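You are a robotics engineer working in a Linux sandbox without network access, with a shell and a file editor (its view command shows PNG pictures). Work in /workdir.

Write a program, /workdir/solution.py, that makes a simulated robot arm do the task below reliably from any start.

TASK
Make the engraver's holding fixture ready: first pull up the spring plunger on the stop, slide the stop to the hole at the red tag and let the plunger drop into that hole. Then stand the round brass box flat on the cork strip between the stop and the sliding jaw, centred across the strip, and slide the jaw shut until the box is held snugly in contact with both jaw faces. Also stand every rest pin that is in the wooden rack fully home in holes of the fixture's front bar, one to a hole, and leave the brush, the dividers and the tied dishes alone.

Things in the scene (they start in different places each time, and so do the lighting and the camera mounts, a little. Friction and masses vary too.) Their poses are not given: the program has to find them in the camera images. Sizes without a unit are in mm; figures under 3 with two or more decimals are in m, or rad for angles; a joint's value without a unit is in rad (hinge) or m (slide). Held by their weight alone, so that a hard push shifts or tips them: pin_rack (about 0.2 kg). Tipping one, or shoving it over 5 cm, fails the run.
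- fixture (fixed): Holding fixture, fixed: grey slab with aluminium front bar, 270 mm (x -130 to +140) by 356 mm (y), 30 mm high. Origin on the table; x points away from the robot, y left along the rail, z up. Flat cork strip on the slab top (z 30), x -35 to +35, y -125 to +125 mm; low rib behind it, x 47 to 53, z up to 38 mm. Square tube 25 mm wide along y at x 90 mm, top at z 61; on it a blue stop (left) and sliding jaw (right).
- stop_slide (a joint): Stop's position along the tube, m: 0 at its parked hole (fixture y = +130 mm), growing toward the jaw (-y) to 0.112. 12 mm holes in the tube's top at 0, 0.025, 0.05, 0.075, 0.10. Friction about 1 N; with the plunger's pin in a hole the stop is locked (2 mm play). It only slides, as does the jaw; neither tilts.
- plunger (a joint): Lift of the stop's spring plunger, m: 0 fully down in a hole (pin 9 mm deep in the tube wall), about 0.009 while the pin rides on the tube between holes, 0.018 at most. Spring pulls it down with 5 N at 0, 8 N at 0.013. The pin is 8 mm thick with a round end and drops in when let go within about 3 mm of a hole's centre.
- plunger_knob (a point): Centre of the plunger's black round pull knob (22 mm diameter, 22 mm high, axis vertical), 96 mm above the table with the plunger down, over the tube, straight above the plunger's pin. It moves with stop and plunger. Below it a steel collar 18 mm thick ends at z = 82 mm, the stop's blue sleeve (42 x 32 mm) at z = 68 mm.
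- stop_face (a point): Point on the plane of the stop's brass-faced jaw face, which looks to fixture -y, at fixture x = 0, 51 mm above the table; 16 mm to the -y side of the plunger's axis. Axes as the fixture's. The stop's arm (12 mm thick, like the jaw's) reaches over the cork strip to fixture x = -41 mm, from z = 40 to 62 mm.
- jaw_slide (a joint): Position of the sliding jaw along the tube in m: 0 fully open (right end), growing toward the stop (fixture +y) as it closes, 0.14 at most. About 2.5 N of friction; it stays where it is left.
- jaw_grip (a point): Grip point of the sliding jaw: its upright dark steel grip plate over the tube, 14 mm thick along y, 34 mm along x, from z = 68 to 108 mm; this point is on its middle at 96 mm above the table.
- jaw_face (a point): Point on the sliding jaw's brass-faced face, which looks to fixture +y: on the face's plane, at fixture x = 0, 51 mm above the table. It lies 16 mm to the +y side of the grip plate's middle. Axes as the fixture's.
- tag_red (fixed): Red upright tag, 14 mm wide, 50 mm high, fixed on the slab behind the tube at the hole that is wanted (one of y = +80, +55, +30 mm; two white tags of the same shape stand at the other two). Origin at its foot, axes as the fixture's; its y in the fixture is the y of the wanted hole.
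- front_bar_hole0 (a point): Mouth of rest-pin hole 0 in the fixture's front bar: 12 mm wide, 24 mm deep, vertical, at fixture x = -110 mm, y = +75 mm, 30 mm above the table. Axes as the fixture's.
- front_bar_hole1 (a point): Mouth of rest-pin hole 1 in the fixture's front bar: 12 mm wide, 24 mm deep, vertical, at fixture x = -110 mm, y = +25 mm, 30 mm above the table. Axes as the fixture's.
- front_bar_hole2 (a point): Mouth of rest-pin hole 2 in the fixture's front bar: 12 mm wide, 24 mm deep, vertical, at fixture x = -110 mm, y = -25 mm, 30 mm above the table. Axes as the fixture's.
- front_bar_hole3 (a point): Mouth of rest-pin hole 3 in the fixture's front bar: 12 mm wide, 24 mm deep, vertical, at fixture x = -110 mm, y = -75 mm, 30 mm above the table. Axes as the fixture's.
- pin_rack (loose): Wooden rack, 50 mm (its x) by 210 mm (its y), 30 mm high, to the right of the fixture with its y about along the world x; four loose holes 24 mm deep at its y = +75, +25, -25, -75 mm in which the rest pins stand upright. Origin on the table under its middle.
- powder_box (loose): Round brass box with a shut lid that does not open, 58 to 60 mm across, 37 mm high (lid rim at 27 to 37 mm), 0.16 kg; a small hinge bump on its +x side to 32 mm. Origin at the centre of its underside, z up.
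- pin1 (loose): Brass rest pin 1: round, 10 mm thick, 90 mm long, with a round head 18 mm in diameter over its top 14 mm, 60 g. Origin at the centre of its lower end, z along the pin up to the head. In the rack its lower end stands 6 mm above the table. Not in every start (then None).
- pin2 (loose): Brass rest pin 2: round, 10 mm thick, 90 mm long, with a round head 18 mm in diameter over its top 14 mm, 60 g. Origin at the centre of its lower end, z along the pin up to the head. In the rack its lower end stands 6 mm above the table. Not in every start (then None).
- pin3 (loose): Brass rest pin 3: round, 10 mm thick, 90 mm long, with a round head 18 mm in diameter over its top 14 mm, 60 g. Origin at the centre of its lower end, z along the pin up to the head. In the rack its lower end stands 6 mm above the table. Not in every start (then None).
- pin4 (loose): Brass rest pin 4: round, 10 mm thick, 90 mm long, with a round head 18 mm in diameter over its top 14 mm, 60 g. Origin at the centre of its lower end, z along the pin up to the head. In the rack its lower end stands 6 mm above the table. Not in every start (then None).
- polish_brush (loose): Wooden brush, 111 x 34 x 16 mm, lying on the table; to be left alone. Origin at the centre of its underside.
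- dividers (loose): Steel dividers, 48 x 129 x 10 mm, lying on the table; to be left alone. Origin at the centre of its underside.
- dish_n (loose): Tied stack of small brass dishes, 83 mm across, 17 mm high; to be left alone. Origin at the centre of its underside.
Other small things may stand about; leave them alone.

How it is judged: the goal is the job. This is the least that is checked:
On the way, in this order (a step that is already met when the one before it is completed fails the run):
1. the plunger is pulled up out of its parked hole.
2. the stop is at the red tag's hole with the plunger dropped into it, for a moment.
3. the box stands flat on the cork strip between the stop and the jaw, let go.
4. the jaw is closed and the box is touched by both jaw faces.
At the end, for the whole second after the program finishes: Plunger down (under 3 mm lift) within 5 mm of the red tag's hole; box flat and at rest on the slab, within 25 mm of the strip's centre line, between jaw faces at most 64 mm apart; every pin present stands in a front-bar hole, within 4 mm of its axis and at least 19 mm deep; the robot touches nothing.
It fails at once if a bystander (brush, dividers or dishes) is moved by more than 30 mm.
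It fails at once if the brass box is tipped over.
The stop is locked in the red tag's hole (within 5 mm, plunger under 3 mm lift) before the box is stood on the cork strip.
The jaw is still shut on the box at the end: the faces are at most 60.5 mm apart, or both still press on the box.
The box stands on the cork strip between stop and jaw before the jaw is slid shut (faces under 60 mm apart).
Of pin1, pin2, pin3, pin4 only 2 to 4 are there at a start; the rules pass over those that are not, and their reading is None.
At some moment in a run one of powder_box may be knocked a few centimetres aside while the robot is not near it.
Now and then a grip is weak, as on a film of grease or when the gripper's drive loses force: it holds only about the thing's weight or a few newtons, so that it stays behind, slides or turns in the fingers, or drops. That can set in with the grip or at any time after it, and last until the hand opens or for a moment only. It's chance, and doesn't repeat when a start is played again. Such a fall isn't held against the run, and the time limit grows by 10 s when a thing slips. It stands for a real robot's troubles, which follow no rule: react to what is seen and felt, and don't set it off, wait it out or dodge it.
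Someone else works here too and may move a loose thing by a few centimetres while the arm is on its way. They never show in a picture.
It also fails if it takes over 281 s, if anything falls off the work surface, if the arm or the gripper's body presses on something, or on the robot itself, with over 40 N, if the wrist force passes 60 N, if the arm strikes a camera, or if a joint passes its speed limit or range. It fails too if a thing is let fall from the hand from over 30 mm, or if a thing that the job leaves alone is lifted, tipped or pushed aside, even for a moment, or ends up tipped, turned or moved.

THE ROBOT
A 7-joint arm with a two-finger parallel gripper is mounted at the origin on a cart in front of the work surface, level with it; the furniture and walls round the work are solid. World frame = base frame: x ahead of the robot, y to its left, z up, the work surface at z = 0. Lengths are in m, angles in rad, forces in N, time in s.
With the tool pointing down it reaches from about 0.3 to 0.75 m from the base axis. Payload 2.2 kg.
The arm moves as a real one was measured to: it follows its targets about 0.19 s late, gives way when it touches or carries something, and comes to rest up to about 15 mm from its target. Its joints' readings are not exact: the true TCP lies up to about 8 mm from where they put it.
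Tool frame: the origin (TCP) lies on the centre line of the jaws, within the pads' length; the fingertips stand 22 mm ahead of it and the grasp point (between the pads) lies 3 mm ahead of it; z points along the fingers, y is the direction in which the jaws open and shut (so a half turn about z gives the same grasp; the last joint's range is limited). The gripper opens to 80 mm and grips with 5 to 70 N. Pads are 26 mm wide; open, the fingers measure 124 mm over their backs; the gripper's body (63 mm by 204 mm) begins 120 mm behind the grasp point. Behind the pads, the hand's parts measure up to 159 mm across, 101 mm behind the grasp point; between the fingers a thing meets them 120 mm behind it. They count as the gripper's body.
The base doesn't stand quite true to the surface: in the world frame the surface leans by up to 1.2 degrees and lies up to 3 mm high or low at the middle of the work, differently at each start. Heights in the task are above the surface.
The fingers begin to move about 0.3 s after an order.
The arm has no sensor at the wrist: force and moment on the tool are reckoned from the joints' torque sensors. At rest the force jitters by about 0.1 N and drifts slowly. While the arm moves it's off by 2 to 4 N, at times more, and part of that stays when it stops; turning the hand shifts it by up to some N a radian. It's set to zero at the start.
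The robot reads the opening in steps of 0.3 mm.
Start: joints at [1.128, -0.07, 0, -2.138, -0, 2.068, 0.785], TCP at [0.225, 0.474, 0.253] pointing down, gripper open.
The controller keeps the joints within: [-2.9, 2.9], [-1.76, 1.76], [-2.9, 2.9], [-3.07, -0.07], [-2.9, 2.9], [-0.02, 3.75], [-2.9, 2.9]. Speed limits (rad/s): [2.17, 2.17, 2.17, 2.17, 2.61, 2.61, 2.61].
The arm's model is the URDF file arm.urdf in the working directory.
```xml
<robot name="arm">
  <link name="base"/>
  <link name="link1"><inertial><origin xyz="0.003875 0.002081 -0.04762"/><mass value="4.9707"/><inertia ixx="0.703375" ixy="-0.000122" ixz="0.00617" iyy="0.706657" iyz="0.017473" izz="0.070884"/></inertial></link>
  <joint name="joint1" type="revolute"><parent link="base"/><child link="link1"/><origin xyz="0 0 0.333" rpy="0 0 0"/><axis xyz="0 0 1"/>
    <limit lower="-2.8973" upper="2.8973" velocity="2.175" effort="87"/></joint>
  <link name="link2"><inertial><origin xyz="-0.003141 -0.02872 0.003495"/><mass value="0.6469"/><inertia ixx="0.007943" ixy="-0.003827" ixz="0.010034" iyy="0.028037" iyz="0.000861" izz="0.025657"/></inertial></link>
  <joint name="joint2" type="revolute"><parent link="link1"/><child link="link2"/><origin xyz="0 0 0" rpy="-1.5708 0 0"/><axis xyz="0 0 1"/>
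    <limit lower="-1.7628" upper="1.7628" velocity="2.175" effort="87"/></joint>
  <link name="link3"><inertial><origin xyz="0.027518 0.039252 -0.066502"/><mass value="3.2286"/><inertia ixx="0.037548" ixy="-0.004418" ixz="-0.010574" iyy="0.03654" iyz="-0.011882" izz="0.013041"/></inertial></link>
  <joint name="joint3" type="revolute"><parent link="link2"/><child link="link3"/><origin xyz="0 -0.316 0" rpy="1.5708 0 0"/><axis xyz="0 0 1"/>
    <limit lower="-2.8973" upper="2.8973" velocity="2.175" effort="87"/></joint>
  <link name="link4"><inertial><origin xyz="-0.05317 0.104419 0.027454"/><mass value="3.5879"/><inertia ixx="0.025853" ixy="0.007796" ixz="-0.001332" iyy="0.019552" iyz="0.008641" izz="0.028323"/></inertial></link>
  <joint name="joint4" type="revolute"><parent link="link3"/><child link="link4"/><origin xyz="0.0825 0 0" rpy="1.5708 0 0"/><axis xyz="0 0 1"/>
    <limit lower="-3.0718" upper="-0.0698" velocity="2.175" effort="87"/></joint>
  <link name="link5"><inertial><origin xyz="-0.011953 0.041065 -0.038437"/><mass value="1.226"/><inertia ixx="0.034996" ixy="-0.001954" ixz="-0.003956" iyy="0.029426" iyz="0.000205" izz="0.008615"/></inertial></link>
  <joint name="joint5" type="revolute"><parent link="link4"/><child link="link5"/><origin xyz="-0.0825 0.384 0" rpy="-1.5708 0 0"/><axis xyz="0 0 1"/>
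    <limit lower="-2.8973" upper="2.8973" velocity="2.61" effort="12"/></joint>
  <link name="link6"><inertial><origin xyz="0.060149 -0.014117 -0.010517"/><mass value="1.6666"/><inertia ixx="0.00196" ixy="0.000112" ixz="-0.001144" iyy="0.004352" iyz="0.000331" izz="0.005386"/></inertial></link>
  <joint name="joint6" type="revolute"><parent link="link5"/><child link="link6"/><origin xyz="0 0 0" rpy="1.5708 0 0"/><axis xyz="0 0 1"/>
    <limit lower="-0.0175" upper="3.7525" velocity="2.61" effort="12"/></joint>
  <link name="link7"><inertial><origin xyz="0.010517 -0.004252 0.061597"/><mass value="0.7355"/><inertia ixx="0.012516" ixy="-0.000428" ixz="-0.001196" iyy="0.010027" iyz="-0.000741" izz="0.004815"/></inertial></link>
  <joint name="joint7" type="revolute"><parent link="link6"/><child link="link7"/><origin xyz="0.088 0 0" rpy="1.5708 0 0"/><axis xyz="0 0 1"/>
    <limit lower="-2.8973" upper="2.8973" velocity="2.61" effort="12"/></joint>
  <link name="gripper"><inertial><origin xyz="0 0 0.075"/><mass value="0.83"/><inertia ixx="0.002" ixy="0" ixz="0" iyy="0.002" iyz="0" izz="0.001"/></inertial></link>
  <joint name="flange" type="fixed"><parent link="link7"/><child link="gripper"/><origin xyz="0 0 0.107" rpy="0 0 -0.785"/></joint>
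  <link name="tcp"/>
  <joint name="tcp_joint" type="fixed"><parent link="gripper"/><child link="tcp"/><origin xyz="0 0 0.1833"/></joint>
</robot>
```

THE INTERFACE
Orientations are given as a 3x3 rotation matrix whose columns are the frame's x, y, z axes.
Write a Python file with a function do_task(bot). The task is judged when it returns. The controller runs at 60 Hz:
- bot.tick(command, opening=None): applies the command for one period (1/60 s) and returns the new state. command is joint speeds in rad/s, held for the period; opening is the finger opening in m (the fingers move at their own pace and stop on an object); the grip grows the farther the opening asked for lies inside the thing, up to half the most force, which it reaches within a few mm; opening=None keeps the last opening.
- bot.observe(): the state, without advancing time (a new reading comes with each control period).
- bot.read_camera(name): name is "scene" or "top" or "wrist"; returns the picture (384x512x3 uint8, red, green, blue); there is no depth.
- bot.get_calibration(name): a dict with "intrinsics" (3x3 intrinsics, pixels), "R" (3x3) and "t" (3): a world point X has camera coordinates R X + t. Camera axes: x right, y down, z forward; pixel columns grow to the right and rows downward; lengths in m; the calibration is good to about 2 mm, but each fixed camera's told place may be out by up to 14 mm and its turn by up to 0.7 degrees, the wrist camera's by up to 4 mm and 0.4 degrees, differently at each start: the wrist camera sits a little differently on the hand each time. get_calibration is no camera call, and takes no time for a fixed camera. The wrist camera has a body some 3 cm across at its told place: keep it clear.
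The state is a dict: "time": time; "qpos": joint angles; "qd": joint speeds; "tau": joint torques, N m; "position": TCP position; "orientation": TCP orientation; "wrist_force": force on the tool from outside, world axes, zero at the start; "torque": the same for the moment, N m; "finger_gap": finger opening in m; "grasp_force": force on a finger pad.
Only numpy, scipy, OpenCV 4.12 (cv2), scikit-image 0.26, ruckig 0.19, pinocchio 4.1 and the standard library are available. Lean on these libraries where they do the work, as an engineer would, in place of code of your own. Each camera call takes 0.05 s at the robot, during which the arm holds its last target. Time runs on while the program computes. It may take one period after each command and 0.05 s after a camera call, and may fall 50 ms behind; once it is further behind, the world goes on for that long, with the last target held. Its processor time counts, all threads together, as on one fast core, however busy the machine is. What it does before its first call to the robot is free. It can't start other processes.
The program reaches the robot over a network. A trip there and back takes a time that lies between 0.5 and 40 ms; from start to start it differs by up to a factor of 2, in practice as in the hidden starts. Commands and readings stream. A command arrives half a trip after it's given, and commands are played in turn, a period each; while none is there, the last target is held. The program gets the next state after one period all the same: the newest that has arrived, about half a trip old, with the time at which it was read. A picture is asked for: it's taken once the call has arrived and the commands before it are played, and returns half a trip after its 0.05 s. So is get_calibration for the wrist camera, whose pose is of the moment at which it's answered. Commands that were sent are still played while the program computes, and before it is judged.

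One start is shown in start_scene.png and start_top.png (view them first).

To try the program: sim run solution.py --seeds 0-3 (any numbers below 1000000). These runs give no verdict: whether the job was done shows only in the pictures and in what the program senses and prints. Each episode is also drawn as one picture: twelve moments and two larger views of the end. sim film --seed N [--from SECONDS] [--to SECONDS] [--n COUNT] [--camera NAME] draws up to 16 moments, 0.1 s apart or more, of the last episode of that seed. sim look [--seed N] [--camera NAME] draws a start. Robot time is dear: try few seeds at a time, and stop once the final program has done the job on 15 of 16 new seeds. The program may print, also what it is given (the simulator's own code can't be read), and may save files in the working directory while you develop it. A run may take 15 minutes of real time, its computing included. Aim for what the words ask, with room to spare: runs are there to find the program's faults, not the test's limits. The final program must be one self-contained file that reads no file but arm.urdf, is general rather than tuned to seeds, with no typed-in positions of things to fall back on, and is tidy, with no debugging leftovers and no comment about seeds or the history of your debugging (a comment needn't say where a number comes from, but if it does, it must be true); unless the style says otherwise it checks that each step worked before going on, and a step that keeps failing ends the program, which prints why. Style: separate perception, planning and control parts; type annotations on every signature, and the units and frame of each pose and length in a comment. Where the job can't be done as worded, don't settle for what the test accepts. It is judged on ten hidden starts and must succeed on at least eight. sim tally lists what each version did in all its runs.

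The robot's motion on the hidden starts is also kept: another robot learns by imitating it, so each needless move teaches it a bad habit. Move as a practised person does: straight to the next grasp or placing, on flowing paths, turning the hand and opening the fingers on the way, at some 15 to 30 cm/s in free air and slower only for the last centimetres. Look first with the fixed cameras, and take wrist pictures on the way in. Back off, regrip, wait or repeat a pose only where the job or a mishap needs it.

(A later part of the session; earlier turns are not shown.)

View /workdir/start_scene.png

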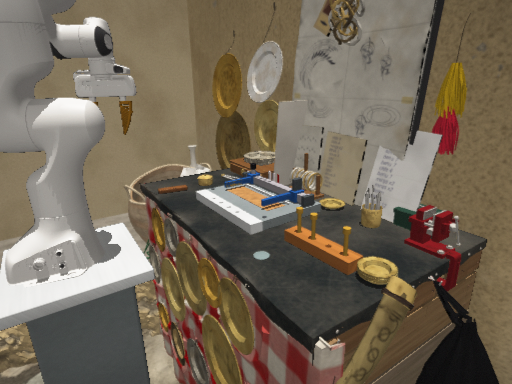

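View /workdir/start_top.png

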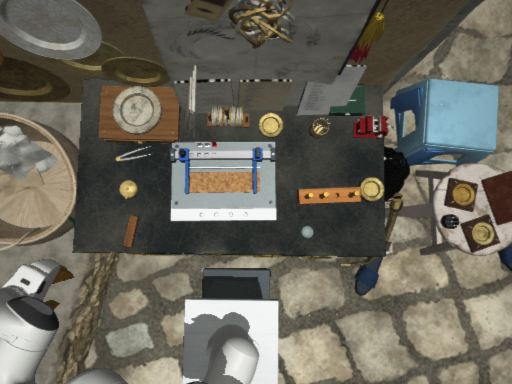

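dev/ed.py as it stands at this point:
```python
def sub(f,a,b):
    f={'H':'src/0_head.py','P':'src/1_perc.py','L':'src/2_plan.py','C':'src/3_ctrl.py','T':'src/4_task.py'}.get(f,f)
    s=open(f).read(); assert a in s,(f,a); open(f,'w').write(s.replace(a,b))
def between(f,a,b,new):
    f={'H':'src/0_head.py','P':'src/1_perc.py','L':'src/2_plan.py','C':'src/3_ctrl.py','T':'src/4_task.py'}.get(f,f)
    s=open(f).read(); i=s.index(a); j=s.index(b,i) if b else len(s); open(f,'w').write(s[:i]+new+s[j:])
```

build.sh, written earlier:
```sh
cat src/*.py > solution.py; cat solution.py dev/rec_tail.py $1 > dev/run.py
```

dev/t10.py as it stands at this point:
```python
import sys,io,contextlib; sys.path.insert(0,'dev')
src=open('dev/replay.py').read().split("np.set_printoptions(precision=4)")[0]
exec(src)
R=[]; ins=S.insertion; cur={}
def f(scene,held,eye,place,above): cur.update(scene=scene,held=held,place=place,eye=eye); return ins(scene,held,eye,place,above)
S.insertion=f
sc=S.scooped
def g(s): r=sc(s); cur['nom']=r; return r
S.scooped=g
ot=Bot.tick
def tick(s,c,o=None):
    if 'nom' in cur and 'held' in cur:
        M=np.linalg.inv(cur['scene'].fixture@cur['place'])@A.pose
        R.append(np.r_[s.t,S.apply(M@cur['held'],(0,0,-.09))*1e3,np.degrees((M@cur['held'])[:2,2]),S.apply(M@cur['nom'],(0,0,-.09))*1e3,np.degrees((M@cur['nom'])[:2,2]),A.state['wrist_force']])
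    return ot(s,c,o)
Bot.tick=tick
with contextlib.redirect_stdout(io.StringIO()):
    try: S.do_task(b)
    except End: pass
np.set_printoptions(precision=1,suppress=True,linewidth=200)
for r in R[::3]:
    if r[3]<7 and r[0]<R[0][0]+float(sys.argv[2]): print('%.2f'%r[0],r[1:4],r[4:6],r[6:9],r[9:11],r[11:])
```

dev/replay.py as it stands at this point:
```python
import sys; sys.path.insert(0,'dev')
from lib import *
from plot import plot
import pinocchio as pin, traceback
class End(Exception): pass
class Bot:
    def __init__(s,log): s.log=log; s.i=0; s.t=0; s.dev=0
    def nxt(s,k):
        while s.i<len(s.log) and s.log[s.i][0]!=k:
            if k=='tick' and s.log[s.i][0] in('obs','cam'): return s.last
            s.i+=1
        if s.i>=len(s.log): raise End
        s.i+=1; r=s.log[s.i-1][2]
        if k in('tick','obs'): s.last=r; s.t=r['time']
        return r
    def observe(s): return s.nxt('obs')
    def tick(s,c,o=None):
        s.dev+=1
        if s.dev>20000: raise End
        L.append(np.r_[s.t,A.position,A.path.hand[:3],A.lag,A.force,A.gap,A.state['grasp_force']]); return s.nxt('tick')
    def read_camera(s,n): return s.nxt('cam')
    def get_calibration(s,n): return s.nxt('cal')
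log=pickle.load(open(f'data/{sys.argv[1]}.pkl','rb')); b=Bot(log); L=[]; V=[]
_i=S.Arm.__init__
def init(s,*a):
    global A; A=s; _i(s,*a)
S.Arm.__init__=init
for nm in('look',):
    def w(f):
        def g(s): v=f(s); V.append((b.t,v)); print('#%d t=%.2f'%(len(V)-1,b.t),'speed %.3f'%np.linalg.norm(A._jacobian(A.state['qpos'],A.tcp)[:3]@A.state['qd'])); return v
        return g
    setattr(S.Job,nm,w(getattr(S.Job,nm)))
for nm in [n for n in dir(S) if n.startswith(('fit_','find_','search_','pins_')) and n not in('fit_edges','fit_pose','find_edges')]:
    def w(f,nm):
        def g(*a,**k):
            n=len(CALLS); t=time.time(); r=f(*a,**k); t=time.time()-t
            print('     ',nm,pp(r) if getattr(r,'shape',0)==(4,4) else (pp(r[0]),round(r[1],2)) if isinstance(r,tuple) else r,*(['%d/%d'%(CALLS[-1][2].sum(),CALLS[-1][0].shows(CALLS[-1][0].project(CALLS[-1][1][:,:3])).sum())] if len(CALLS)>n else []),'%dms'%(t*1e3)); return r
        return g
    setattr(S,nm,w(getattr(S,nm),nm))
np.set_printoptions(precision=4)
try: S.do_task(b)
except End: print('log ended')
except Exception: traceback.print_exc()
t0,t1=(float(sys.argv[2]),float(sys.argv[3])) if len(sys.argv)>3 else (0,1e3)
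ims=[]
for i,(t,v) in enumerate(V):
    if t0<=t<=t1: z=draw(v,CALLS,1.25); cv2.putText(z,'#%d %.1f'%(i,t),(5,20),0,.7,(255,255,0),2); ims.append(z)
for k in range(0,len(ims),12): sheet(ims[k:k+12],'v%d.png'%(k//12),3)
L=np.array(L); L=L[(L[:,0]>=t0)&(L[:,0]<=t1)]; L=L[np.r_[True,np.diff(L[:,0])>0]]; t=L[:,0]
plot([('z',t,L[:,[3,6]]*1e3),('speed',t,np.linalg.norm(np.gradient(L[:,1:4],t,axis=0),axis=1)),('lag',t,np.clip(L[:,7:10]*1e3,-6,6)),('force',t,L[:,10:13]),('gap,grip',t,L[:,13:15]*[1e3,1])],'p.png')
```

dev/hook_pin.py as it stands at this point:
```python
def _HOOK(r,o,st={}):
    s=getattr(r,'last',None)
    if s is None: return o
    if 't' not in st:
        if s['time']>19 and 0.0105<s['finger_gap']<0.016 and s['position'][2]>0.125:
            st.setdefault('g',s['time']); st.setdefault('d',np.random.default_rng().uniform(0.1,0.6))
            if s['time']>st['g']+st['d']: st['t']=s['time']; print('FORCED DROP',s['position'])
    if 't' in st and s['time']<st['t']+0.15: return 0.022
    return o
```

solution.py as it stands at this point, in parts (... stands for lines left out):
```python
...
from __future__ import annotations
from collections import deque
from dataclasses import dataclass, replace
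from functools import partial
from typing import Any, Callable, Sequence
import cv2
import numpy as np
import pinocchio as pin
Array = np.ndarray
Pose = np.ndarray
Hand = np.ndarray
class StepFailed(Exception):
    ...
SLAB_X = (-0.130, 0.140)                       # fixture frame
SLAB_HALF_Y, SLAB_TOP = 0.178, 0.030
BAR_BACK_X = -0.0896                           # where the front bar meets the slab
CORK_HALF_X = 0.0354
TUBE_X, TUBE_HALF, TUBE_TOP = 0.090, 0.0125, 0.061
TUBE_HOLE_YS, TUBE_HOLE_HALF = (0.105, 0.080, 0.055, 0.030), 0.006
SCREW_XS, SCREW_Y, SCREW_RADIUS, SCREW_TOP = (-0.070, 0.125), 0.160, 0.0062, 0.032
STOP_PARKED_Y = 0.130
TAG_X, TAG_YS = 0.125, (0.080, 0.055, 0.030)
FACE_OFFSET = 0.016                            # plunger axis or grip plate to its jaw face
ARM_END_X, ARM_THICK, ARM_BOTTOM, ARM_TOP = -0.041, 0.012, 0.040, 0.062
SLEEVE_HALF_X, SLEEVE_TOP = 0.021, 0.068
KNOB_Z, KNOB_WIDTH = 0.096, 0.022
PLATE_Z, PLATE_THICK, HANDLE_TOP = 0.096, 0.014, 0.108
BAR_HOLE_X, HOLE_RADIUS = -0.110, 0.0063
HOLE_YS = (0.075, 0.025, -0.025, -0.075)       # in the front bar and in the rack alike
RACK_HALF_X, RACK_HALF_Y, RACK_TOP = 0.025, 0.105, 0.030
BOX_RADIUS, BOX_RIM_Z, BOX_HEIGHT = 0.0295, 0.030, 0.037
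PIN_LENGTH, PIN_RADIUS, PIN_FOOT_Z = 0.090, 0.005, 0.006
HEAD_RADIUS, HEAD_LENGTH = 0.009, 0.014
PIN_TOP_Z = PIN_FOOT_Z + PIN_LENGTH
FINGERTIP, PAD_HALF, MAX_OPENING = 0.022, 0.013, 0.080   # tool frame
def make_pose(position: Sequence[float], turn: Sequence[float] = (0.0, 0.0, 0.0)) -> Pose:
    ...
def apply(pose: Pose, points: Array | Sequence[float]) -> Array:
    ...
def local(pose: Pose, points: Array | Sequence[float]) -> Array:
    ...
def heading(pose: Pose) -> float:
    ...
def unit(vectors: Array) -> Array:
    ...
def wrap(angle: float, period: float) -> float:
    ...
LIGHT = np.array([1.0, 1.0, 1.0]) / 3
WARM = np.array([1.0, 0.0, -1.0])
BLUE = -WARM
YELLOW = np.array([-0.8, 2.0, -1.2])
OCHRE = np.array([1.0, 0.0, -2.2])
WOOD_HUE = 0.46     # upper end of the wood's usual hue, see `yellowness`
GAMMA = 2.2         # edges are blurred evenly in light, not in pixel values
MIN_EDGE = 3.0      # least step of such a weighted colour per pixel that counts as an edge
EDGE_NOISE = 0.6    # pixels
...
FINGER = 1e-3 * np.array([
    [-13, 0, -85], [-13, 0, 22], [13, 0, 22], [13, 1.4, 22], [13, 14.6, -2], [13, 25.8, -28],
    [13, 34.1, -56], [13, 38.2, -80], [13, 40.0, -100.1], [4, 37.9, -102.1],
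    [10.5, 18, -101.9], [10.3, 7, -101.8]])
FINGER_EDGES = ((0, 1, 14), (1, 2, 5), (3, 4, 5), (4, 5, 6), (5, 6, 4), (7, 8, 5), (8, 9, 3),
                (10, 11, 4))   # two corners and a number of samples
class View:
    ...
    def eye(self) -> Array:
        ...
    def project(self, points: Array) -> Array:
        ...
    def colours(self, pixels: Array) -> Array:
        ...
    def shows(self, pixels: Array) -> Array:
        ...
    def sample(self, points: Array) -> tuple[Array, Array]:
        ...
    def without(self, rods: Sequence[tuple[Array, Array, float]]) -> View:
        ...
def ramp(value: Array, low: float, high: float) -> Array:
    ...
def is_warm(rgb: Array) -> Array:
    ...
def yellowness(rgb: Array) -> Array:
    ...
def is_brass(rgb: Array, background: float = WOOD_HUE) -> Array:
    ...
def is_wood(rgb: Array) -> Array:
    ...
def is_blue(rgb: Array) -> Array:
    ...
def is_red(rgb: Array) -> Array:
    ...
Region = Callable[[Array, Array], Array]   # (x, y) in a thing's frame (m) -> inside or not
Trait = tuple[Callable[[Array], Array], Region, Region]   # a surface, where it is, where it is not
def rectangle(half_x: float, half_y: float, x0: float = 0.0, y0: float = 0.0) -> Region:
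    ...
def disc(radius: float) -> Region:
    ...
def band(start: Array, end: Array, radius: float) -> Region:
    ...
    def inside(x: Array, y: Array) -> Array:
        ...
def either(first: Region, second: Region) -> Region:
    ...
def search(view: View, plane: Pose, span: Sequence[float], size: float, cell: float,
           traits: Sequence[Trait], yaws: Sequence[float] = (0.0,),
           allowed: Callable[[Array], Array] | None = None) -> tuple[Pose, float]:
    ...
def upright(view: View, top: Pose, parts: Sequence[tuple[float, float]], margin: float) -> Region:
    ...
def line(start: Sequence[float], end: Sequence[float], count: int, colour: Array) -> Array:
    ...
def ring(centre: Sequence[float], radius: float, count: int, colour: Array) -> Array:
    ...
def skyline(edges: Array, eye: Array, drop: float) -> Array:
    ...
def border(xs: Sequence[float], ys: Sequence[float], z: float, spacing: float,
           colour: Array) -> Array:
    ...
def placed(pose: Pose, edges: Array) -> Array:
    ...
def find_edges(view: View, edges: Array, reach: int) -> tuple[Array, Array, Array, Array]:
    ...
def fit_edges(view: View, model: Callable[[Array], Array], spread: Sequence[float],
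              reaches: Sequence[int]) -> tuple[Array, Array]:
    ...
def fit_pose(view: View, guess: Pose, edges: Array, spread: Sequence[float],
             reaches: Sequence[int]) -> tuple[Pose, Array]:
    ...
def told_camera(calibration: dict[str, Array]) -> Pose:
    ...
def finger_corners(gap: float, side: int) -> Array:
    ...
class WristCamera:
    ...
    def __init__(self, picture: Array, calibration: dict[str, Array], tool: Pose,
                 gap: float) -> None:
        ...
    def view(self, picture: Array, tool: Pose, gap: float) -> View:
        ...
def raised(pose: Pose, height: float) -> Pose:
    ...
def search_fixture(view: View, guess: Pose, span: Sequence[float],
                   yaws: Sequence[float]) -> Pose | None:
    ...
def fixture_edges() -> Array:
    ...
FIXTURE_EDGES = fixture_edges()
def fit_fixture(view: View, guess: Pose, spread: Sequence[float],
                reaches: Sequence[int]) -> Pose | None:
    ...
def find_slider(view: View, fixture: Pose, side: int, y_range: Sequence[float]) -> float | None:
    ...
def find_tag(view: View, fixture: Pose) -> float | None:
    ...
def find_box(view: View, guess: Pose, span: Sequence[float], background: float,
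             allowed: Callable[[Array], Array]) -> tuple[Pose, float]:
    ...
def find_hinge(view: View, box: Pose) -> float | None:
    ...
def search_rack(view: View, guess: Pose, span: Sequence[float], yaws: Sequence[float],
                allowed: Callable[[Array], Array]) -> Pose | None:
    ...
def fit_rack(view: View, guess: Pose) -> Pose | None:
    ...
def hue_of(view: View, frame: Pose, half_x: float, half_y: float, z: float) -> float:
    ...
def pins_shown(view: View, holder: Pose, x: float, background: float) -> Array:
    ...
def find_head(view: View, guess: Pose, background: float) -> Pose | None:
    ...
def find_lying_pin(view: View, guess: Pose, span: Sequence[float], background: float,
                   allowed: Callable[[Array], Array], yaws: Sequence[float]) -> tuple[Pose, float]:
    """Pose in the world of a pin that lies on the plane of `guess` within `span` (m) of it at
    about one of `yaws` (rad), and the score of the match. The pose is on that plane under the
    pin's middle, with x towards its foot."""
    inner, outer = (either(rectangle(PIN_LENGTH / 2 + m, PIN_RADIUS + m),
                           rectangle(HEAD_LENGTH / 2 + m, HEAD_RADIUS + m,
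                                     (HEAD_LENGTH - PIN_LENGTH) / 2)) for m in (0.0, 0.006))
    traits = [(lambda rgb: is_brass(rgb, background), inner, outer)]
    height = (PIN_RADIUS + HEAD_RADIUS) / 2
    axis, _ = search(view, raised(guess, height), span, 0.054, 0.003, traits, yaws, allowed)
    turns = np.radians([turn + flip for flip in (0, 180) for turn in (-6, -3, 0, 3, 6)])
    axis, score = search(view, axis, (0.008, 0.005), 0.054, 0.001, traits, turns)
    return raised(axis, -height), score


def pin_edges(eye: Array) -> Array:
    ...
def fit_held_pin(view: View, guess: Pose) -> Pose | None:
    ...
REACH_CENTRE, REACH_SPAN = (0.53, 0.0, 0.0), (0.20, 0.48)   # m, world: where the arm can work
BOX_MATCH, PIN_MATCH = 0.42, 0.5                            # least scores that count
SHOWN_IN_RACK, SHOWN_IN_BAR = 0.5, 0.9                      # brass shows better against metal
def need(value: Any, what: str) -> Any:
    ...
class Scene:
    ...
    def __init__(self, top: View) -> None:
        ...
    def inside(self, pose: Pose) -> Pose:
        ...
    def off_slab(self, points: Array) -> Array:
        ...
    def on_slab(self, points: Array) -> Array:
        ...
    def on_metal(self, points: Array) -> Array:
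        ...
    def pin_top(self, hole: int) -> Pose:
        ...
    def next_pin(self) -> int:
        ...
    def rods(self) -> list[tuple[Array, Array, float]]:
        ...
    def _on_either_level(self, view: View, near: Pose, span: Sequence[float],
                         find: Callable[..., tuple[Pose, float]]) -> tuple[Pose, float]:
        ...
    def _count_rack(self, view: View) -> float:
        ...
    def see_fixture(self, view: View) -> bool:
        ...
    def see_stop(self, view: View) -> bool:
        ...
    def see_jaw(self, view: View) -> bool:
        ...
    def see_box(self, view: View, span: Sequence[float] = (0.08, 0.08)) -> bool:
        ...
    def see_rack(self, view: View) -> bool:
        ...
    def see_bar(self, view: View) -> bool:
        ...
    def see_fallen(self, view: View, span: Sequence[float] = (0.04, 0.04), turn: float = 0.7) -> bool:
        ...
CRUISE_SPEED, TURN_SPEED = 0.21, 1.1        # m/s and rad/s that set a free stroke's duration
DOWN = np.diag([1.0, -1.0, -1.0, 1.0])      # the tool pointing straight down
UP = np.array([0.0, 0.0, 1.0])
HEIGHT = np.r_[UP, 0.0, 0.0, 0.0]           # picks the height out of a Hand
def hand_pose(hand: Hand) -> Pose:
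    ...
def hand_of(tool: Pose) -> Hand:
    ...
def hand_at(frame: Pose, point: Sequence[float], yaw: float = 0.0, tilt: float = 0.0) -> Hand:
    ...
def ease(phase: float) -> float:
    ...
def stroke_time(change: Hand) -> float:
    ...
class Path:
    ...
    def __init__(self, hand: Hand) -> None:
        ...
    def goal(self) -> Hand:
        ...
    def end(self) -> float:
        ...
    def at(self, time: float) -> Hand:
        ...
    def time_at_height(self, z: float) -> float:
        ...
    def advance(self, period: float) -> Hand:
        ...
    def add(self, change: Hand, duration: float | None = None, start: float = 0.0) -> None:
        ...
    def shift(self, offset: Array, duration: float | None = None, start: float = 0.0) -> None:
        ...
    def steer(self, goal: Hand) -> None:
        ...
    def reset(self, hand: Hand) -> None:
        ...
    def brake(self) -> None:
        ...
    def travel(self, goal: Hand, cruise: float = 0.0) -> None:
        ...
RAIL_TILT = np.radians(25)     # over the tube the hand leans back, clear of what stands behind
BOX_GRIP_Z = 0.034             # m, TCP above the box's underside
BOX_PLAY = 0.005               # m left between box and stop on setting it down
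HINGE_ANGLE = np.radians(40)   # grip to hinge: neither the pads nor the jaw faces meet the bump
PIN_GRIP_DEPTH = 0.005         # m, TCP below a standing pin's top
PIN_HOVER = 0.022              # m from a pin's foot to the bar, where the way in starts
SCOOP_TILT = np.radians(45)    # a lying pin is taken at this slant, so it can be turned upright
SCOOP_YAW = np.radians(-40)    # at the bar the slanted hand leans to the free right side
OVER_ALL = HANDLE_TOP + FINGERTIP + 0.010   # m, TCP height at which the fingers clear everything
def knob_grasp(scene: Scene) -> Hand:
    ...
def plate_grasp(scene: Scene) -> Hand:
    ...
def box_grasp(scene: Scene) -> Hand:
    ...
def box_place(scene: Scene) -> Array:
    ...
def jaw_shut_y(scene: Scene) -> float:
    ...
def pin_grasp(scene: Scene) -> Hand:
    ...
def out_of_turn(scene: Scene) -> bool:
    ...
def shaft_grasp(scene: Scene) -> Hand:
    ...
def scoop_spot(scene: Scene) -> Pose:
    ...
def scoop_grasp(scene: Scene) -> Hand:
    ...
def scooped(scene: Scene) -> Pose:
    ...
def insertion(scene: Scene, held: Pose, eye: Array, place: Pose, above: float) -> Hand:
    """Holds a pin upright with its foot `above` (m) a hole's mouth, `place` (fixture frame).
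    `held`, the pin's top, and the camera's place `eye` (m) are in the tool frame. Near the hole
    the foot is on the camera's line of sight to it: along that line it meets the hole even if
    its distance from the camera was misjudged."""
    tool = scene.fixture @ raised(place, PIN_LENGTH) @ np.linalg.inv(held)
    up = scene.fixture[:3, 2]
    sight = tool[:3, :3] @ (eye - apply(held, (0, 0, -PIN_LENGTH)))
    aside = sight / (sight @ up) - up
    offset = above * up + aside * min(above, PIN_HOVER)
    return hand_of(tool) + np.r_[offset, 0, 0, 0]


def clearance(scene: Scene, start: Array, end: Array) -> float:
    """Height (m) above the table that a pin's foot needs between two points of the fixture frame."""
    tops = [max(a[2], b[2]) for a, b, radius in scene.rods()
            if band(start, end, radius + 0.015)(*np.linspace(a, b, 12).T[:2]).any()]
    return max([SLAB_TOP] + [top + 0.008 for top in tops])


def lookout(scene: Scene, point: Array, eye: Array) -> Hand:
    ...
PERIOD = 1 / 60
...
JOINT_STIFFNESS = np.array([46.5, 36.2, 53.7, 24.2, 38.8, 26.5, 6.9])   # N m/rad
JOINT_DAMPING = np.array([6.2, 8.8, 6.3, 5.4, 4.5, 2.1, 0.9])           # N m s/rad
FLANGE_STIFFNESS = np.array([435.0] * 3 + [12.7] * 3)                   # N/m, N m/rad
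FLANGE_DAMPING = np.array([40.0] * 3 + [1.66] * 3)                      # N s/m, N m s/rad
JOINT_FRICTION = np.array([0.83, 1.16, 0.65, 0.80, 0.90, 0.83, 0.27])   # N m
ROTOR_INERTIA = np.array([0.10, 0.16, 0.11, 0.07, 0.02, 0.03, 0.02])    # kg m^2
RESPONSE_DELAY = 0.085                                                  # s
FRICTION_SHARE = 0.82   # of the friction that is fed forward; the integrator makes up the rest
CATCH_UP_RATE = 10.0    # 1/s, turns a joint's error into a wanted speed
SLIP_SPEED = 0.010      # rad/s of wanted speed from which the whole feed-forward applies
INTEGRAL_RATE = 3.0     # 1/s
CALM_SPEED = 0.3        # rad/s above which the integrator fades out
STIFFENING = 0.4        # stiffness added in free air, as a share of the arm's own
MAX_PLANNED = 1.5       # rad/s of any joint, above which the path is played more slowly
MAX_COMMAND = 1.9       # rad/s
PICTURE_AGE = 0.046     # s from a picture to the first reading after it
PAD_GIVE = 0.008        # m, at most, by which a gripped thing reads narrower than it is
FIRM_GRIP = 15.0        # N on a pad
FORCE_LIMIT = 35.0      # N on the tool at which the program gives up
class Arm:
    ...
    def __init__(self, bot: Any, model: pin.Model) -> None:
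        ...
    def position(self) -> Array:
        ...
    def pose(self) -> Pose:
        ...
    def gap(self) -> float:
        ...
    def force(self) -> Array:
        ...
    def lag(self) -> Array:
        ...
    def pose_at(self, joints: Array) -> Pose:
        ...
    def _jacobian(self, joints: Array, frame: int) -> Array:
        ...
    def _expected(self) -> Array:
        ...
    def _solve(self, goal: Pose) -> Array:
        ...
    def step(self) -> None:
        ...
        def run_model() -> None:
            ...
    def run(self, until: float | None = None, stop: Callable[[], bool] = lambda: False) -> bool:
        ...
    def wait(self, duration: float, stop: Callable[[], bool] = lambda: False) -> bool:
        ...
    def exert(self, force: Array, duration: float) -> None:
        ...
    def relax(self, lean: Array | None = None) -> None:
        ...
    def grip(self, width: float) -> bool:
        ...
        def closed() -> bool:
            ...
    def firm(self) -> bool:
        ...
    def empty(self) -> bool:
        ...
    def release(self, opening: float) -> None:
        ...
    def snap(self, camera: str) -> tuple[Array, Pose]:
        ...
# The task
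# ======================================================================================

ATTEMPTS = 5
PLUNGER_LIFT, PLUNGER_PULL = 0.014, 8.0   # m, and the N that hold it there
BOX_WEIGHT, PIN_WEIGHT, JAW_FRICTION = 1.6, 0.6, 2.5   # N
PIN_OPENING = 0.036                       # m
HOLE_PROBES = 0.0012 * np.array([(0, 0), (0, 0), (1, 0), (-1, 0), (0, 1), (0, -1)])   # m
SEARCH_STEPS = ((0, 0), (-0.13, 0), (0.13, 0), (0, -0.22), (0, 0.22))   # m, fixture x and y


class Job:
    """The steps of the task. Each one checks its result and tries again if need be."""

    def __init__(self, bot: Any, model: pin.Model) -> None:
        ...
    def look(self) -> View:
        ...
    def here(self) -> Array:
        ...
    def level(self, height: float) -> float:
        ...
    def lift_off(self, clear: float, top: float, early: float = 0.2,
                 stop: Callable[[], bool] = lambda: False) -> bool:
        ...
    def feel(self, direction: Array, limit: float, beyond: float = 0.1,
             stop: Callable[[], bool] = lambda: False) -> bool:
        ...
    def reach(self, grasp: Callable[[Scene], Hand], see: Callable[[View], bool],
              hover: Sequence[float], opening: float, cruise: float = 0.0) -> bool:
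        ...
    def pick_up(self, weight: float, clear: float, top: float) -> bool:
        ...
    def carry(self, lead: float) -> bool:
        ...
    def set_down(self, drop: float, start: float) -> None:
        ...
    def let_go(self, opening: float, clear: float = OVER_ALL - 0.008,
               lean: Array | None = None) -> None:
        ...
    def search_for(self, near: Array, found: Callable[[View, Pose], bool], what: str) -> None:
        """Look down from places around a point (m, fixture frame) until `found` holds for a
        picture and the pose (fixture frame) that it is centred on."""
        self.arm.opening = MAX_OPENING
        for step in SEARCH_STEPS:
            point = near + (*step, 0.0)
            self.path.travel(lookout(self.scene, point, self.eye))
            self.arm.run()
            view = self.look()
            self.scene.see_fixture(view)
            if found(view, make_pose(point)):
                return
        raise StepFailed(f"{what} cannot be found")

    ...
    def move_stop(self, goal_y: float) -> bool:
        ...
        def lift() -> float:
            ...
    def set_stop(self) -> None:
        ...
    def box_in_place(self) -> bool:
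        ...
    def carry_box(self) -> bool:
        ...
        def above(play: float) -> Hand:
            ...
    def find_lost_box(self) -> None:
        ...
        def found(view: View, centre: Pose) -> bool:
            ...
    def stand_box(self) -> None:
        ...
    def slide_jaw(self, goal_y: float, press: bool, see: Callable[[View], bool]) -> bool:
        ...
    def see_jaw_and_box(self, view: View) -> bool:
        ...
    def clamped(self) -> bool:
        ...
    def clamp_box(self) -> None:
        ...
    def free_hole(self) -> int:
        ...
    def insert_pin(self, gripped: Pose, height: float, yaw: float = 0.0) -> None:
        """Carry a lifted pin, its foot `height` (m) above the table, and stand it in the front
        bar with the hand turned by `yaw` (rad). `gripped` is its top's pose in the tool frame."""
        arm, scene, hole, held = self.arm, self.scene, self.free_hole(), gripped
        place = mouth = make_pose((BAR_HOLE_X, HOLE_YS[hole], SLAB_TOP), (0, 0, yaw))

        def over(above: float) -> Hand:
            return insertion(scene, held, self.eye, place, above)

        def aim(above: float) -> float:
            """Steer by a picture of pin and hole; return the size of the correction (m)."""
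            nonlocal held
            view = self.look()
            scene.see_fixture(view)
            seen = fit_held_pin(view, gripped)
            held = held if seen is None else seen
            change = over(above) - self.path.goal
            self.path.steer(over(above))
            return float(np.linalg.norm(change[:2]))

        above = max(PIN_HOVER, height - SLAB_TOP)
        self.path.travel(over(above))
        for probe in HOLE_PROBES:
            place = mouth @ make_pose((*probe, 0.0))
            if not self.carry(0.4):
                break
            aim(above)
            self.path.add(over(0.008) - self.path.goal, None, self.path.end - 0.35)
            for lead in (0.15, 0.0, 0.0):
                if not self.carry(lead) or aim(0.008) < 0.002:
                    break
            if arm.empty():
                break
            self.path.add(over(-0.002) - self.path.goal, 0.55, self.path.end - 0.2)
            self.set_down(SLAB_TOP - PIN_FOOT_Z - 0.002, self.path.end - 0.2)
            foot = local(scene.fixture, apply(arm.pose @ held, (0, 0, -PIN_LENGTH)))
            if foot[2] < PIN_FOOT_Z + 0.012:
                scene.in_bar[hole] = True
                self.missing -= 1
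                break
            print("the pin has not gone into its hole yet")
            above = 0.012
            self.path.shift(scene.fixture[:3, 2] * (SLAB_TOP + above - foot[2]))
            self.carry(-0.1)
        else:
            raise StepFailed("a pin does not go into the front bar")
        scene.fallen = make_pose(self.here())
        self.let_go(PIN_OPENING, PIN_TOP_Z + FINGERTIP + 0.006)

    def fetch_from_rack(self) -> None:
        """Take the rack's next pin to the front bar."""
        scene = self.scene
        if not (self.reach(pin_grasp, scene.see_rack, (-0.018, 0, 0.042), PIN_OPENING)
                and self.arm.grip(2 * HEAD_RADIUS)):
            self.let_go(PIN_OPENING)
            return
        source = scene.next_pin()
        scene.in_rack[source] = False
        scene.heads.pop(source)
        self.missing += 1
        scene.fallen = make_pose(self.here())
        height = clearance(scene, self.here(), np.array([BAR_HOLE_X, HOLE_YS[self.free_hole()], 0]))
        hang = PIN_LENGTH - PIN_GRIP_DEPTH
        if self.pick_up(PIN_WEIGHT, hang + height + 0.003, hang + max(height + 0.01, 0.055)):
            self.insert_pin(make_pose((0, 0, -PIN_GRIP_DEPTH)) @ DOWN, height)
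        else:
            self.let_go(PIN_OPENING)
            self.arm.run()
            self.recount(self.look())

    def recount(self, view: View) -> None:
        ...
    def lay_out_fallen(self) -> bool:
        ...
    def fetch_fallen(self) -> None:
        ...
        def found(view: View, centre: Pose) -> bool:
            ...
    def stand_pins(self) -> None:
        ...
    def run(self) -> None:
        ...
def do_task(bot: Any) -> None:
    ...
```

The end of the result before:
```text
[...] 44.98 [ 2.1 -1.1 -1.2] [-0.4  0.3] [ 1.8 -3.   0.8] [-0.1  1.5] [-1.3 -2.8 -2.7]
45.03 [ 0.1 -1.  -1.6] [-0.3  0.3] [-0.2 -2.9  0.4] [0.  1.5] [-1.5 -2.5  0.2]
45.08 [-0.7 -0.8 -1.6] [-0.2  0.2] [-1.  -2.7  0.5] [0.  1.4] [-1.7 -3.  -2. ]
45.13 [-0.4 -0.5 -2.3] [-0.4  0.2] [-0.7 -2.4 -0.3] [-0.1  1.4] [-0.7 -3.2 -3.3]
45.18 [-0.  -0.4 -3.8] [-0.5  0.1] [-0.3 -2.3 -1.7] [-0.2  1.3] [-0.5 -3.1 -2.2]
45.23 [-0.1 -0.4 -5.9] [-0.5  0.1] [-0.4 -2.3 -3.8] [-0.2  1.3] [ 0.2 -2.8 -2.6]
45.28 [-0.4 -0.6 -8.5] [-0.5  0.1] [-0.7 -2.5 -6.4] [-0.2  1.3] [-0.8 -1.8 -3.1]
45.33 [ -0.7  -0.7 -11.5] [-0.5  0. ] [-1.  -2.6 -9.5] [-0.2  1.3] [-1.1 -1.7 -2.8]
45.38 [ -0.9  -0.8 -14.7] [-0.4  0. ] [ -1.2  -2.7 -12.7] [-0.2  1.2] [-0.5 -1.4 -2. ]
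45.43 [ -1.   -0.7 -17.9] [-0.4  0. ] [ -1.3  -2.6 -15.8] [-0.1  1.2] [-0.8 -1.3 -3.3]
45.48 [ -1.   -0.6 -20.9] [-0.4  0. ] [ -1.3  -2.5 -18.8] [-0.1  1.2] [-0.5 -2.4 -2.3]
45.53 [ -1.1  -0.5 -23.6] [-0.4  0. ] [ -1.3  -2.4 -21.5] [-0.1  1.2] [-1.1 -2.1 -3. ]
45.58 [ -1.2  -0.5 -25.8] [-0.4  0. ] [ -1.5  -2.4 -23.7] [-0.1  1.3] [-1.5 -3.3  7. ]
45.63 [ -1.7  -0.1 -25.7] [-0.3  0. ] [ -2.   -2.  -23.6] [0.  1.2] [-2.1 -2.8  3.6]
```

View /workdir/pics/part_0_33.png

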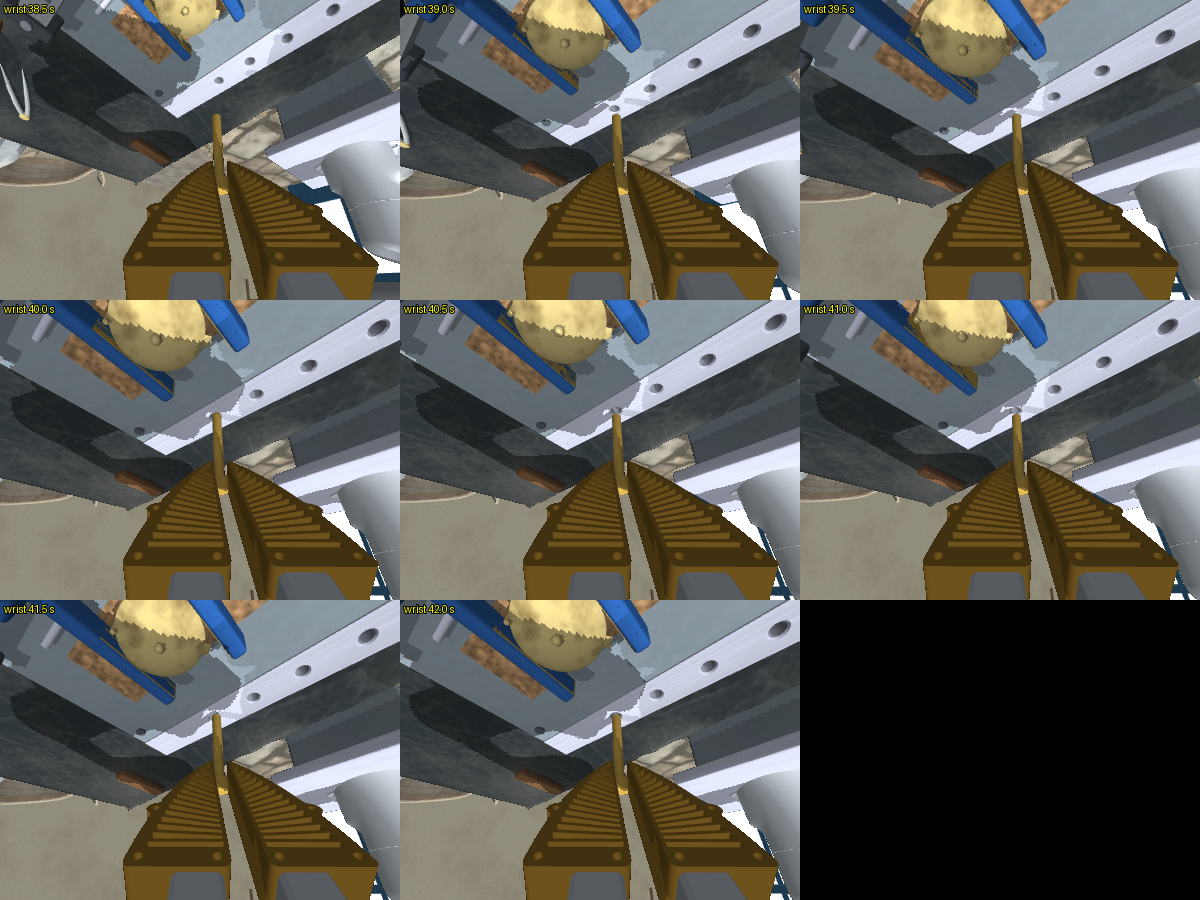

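```bash
cd /workdir && sim film --seed 33 --from 39.8 --to 40.1 --n 4 --camera wrist; python - <<'E'
import sys; sys.path.insert(0,'dev')
import cv2,glob,os
f=max(glob.glob('pics/part*33.png'),key=os.path.getmtime); a=cv2.imread(f); print(f,a.shape)
E
cat > dev/t11.py <<'E'
import sys,io,contextlib; sys.path.insert(0,'dev')
exec(open('dev/replay.py').read().split("np.set_printoptions(precision=4)")[0])
with contextlib.redirect_stdout(io.StringIO()):
    try: S.do_task(b)
    except End: pass
out=[]
for i in map(int,sys.argv[2:]):
    v=V[i][1]; k=10; x0,y0=250,115
    z=cv2.resize(v.rgb[y0:y0+60,x0:x0+60].astype('u1')[...,::-1],None,fx=k,fy=k,interpolation=cv2.INTER_CUBIC).copy()
    for c in CALLS:
        if c[0] is v:
            for p,m in zip(v.project(c[1][:,:3]),c[2]): cv2.circle(z,tuple(((p-(x0,y0)+.5)*k).astype(int).tolist()),2,(0,255,0) if m else (0,0,255),-1)
    out.append(z)
sheet(out,'v0.png',3)
E
python dev/t11.py r23764125 18 19 20 21 22 23
```

View /workdir/v0.png

```text
picture: /workdir/pics/part_1_33.png
pics/part_1_33.png (900, 1200, 3)
```

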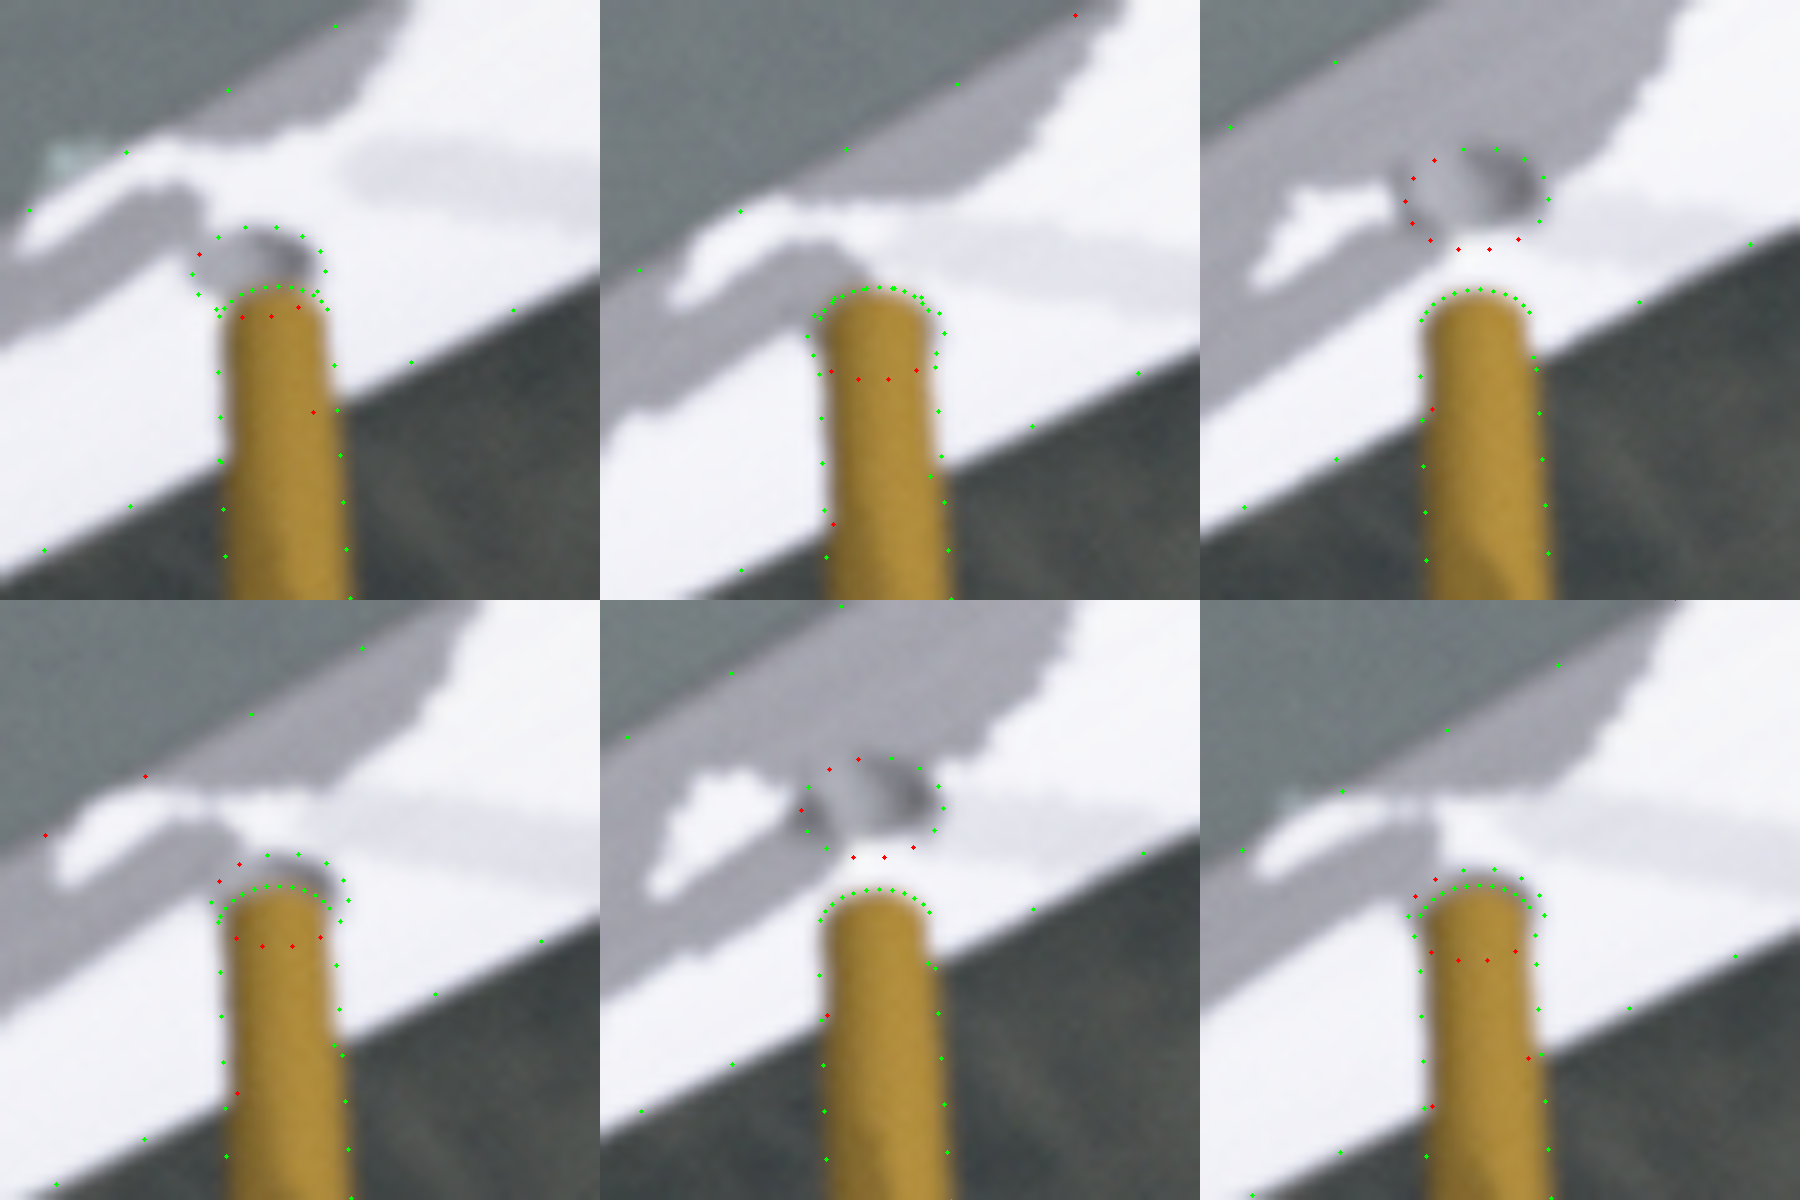

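```bash
cd /workdir && PYTHONPATH=dev:$PYTHONPATH python - <<'E'
from ed import *
between('L','    offset = above * up + aside','def clearance','''    above = max(above, -0.0006 / np.linalg.norm(aside))   # the hole leaves little room to go on
    return hand_of(tool) + np.r_[above * up + min(above, PIN_HOVER) * aside, 0, 0, 0]


def hole_probes() -> list[tuple[float, float, float]]:
    """Points (m) around a hole's mouth at which a pin that has missed it is tried, the likeliest
    first. x is along the camera's line of sight, where the aim is least sure."""
    grid = [(0.0013 * (i + j % 2 / 2), 0.0011 * j, 0.0) for i in range(-3, 4) for j in range(-2, 3)]
    return sorted(grid, key=lambda point: np.hypot(point[0] - 0.0003, 1.5 * point[1]))[:22]


''')
between('T','HOLE_PROBES =','SEARCH_STEPS','')
between('T','        above = max(PIN_HOVER, height - SLAB_TOP)','        scene.fallen = make_pose(self.here())\n        self.let_go(PIN_OPENING, PIN_TOP_Z','''        def home() -> bool:
            """Whether the pin's foot is down in the bar."""
            foot = apply(arm.pose @ held, (0, 0, -PIN_LENGTH))
            return local(scene.fixture, foot)[2] < PIN_FOOT_Z + 0.012

        above, depth = max(PIN_HOVER, height - SLAB_TOP), SLAB_TOP - PIN_FOOT_Z
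        self.path.travel(over(above))
        if self.carry(0.4):
            aim(above)
            self.path.add(over(0.008) - self.path.goal, None, self.path.end - 0.35)
            for lead in (0.15, 0.0, 0.0):
                if not self.carry(lead) or aim(0.008) < 0.002:
                    break
        if not arm.empty():
            self.path.add(over(-0.002) - self.path.goal, 0.55, self.path.end - 0.2)
            self.set_down(depth - 0.002, self.path.end - 0.2)
        for probe in hole_probes():
            if home() or arm.empty():
                break
            print("the pin has not gone into its hole yet")
            place = mouth @ make_pose(probe)
            self.path.shift(0.004 * UP, 0.35)
            self.path.add((over(0.0) - self.path.goal) * (1 - HEIGHT), 0.4, self.path.now + 0.15)
            self.set_down(depth + 0.004, self.path.end + 0.1)
        if home():
            scene.in_bar[hole] = True
            self.missing -= 1
''')
sub('P','''    turns = np.radians([turn + flip for flip in (0, 180) for turn in (-6, -3, 0, 3, 6)])''','''    flips = (0, 180) if np.ptp(yaws) > np.pi else (0,)
    turns = np.radians([turn + flip for flip in flips for turn in (-6, -3, 0, 3, 6)])''')
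E
sed -i 's/uniform(0.1,0.6)/uniform(0.0,0.25)/' dev/hook_pin.py
sh dev/build.sh dev/hook_pin.py; sim run dev/run.py --seeds 33-34
```

```text
seed 33: ran (67.71 s, 0.27 s of it while the program computed)
  peaks (forces smoothed over 0.04 s; joint_speed as a share of its limit): {'wrist_N': 11.52, 'joint_speed': 0.71}; upsets: ['powder_box was moved 18 mm at 7.8 s', 'powder_box knocked at 19.5 s']
  printed:
    LOG r24112096
    [22.1] FORCED DROP [ 0.5129 -0.2631  0.1451]
    [22.8] the thing has slipped out of the hand
    [39.4] the pin has not gone into its hole yet
    [55.4] the pin has not gone into its hole yet
    [63.7] the pin has not gone into its hole yet
    [66.2] done: stop locked, box clamped, 4 pins in the front bar
seed 34: ran (77.69 s, 0.45 s of it while the program computed)
  peaks (forces smoothed over 0.04 s; joint_speed as a share of its limit): {'wrist_N': 11.98, 'joint_speed': 0.71}
  printed:
    LOG r24112100
    [21.7] FORCED DROP [ 0.4966 -0.2573  0.1419]
    [22.4] the thing has slipped out of the hand
    [39.5] the pin has not gone into its hole yet
    [40.5] the pin has not gone into its hole yet
    [41.5] the pin has not gone into its hole yet
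    [42.5] the pin has not gone into its hole yet
    [43.5] the pin has not gone into its hole yet
    [44.5] the pin has not gone into its hole yet
    [45.4] the pin has not gone into its hole yet
    [46.4] the pin has not gone into its hole yet
    [47.4] the pin has not gone into its hole yet
    [48.4] the pin has not gone into its hole yet
    [49.4] the pin has not gone into its hole yet
    [50.3] the pin has not gone into its hole yet
    [76.1] done: stop locked, box clamped, 4 pins in the front bar
seed 33 drawn, picture: /workdir/pics/film_16_33.png
seed 34 drawn, picture: /workdir/pics/film_16_34.png
2 run
```

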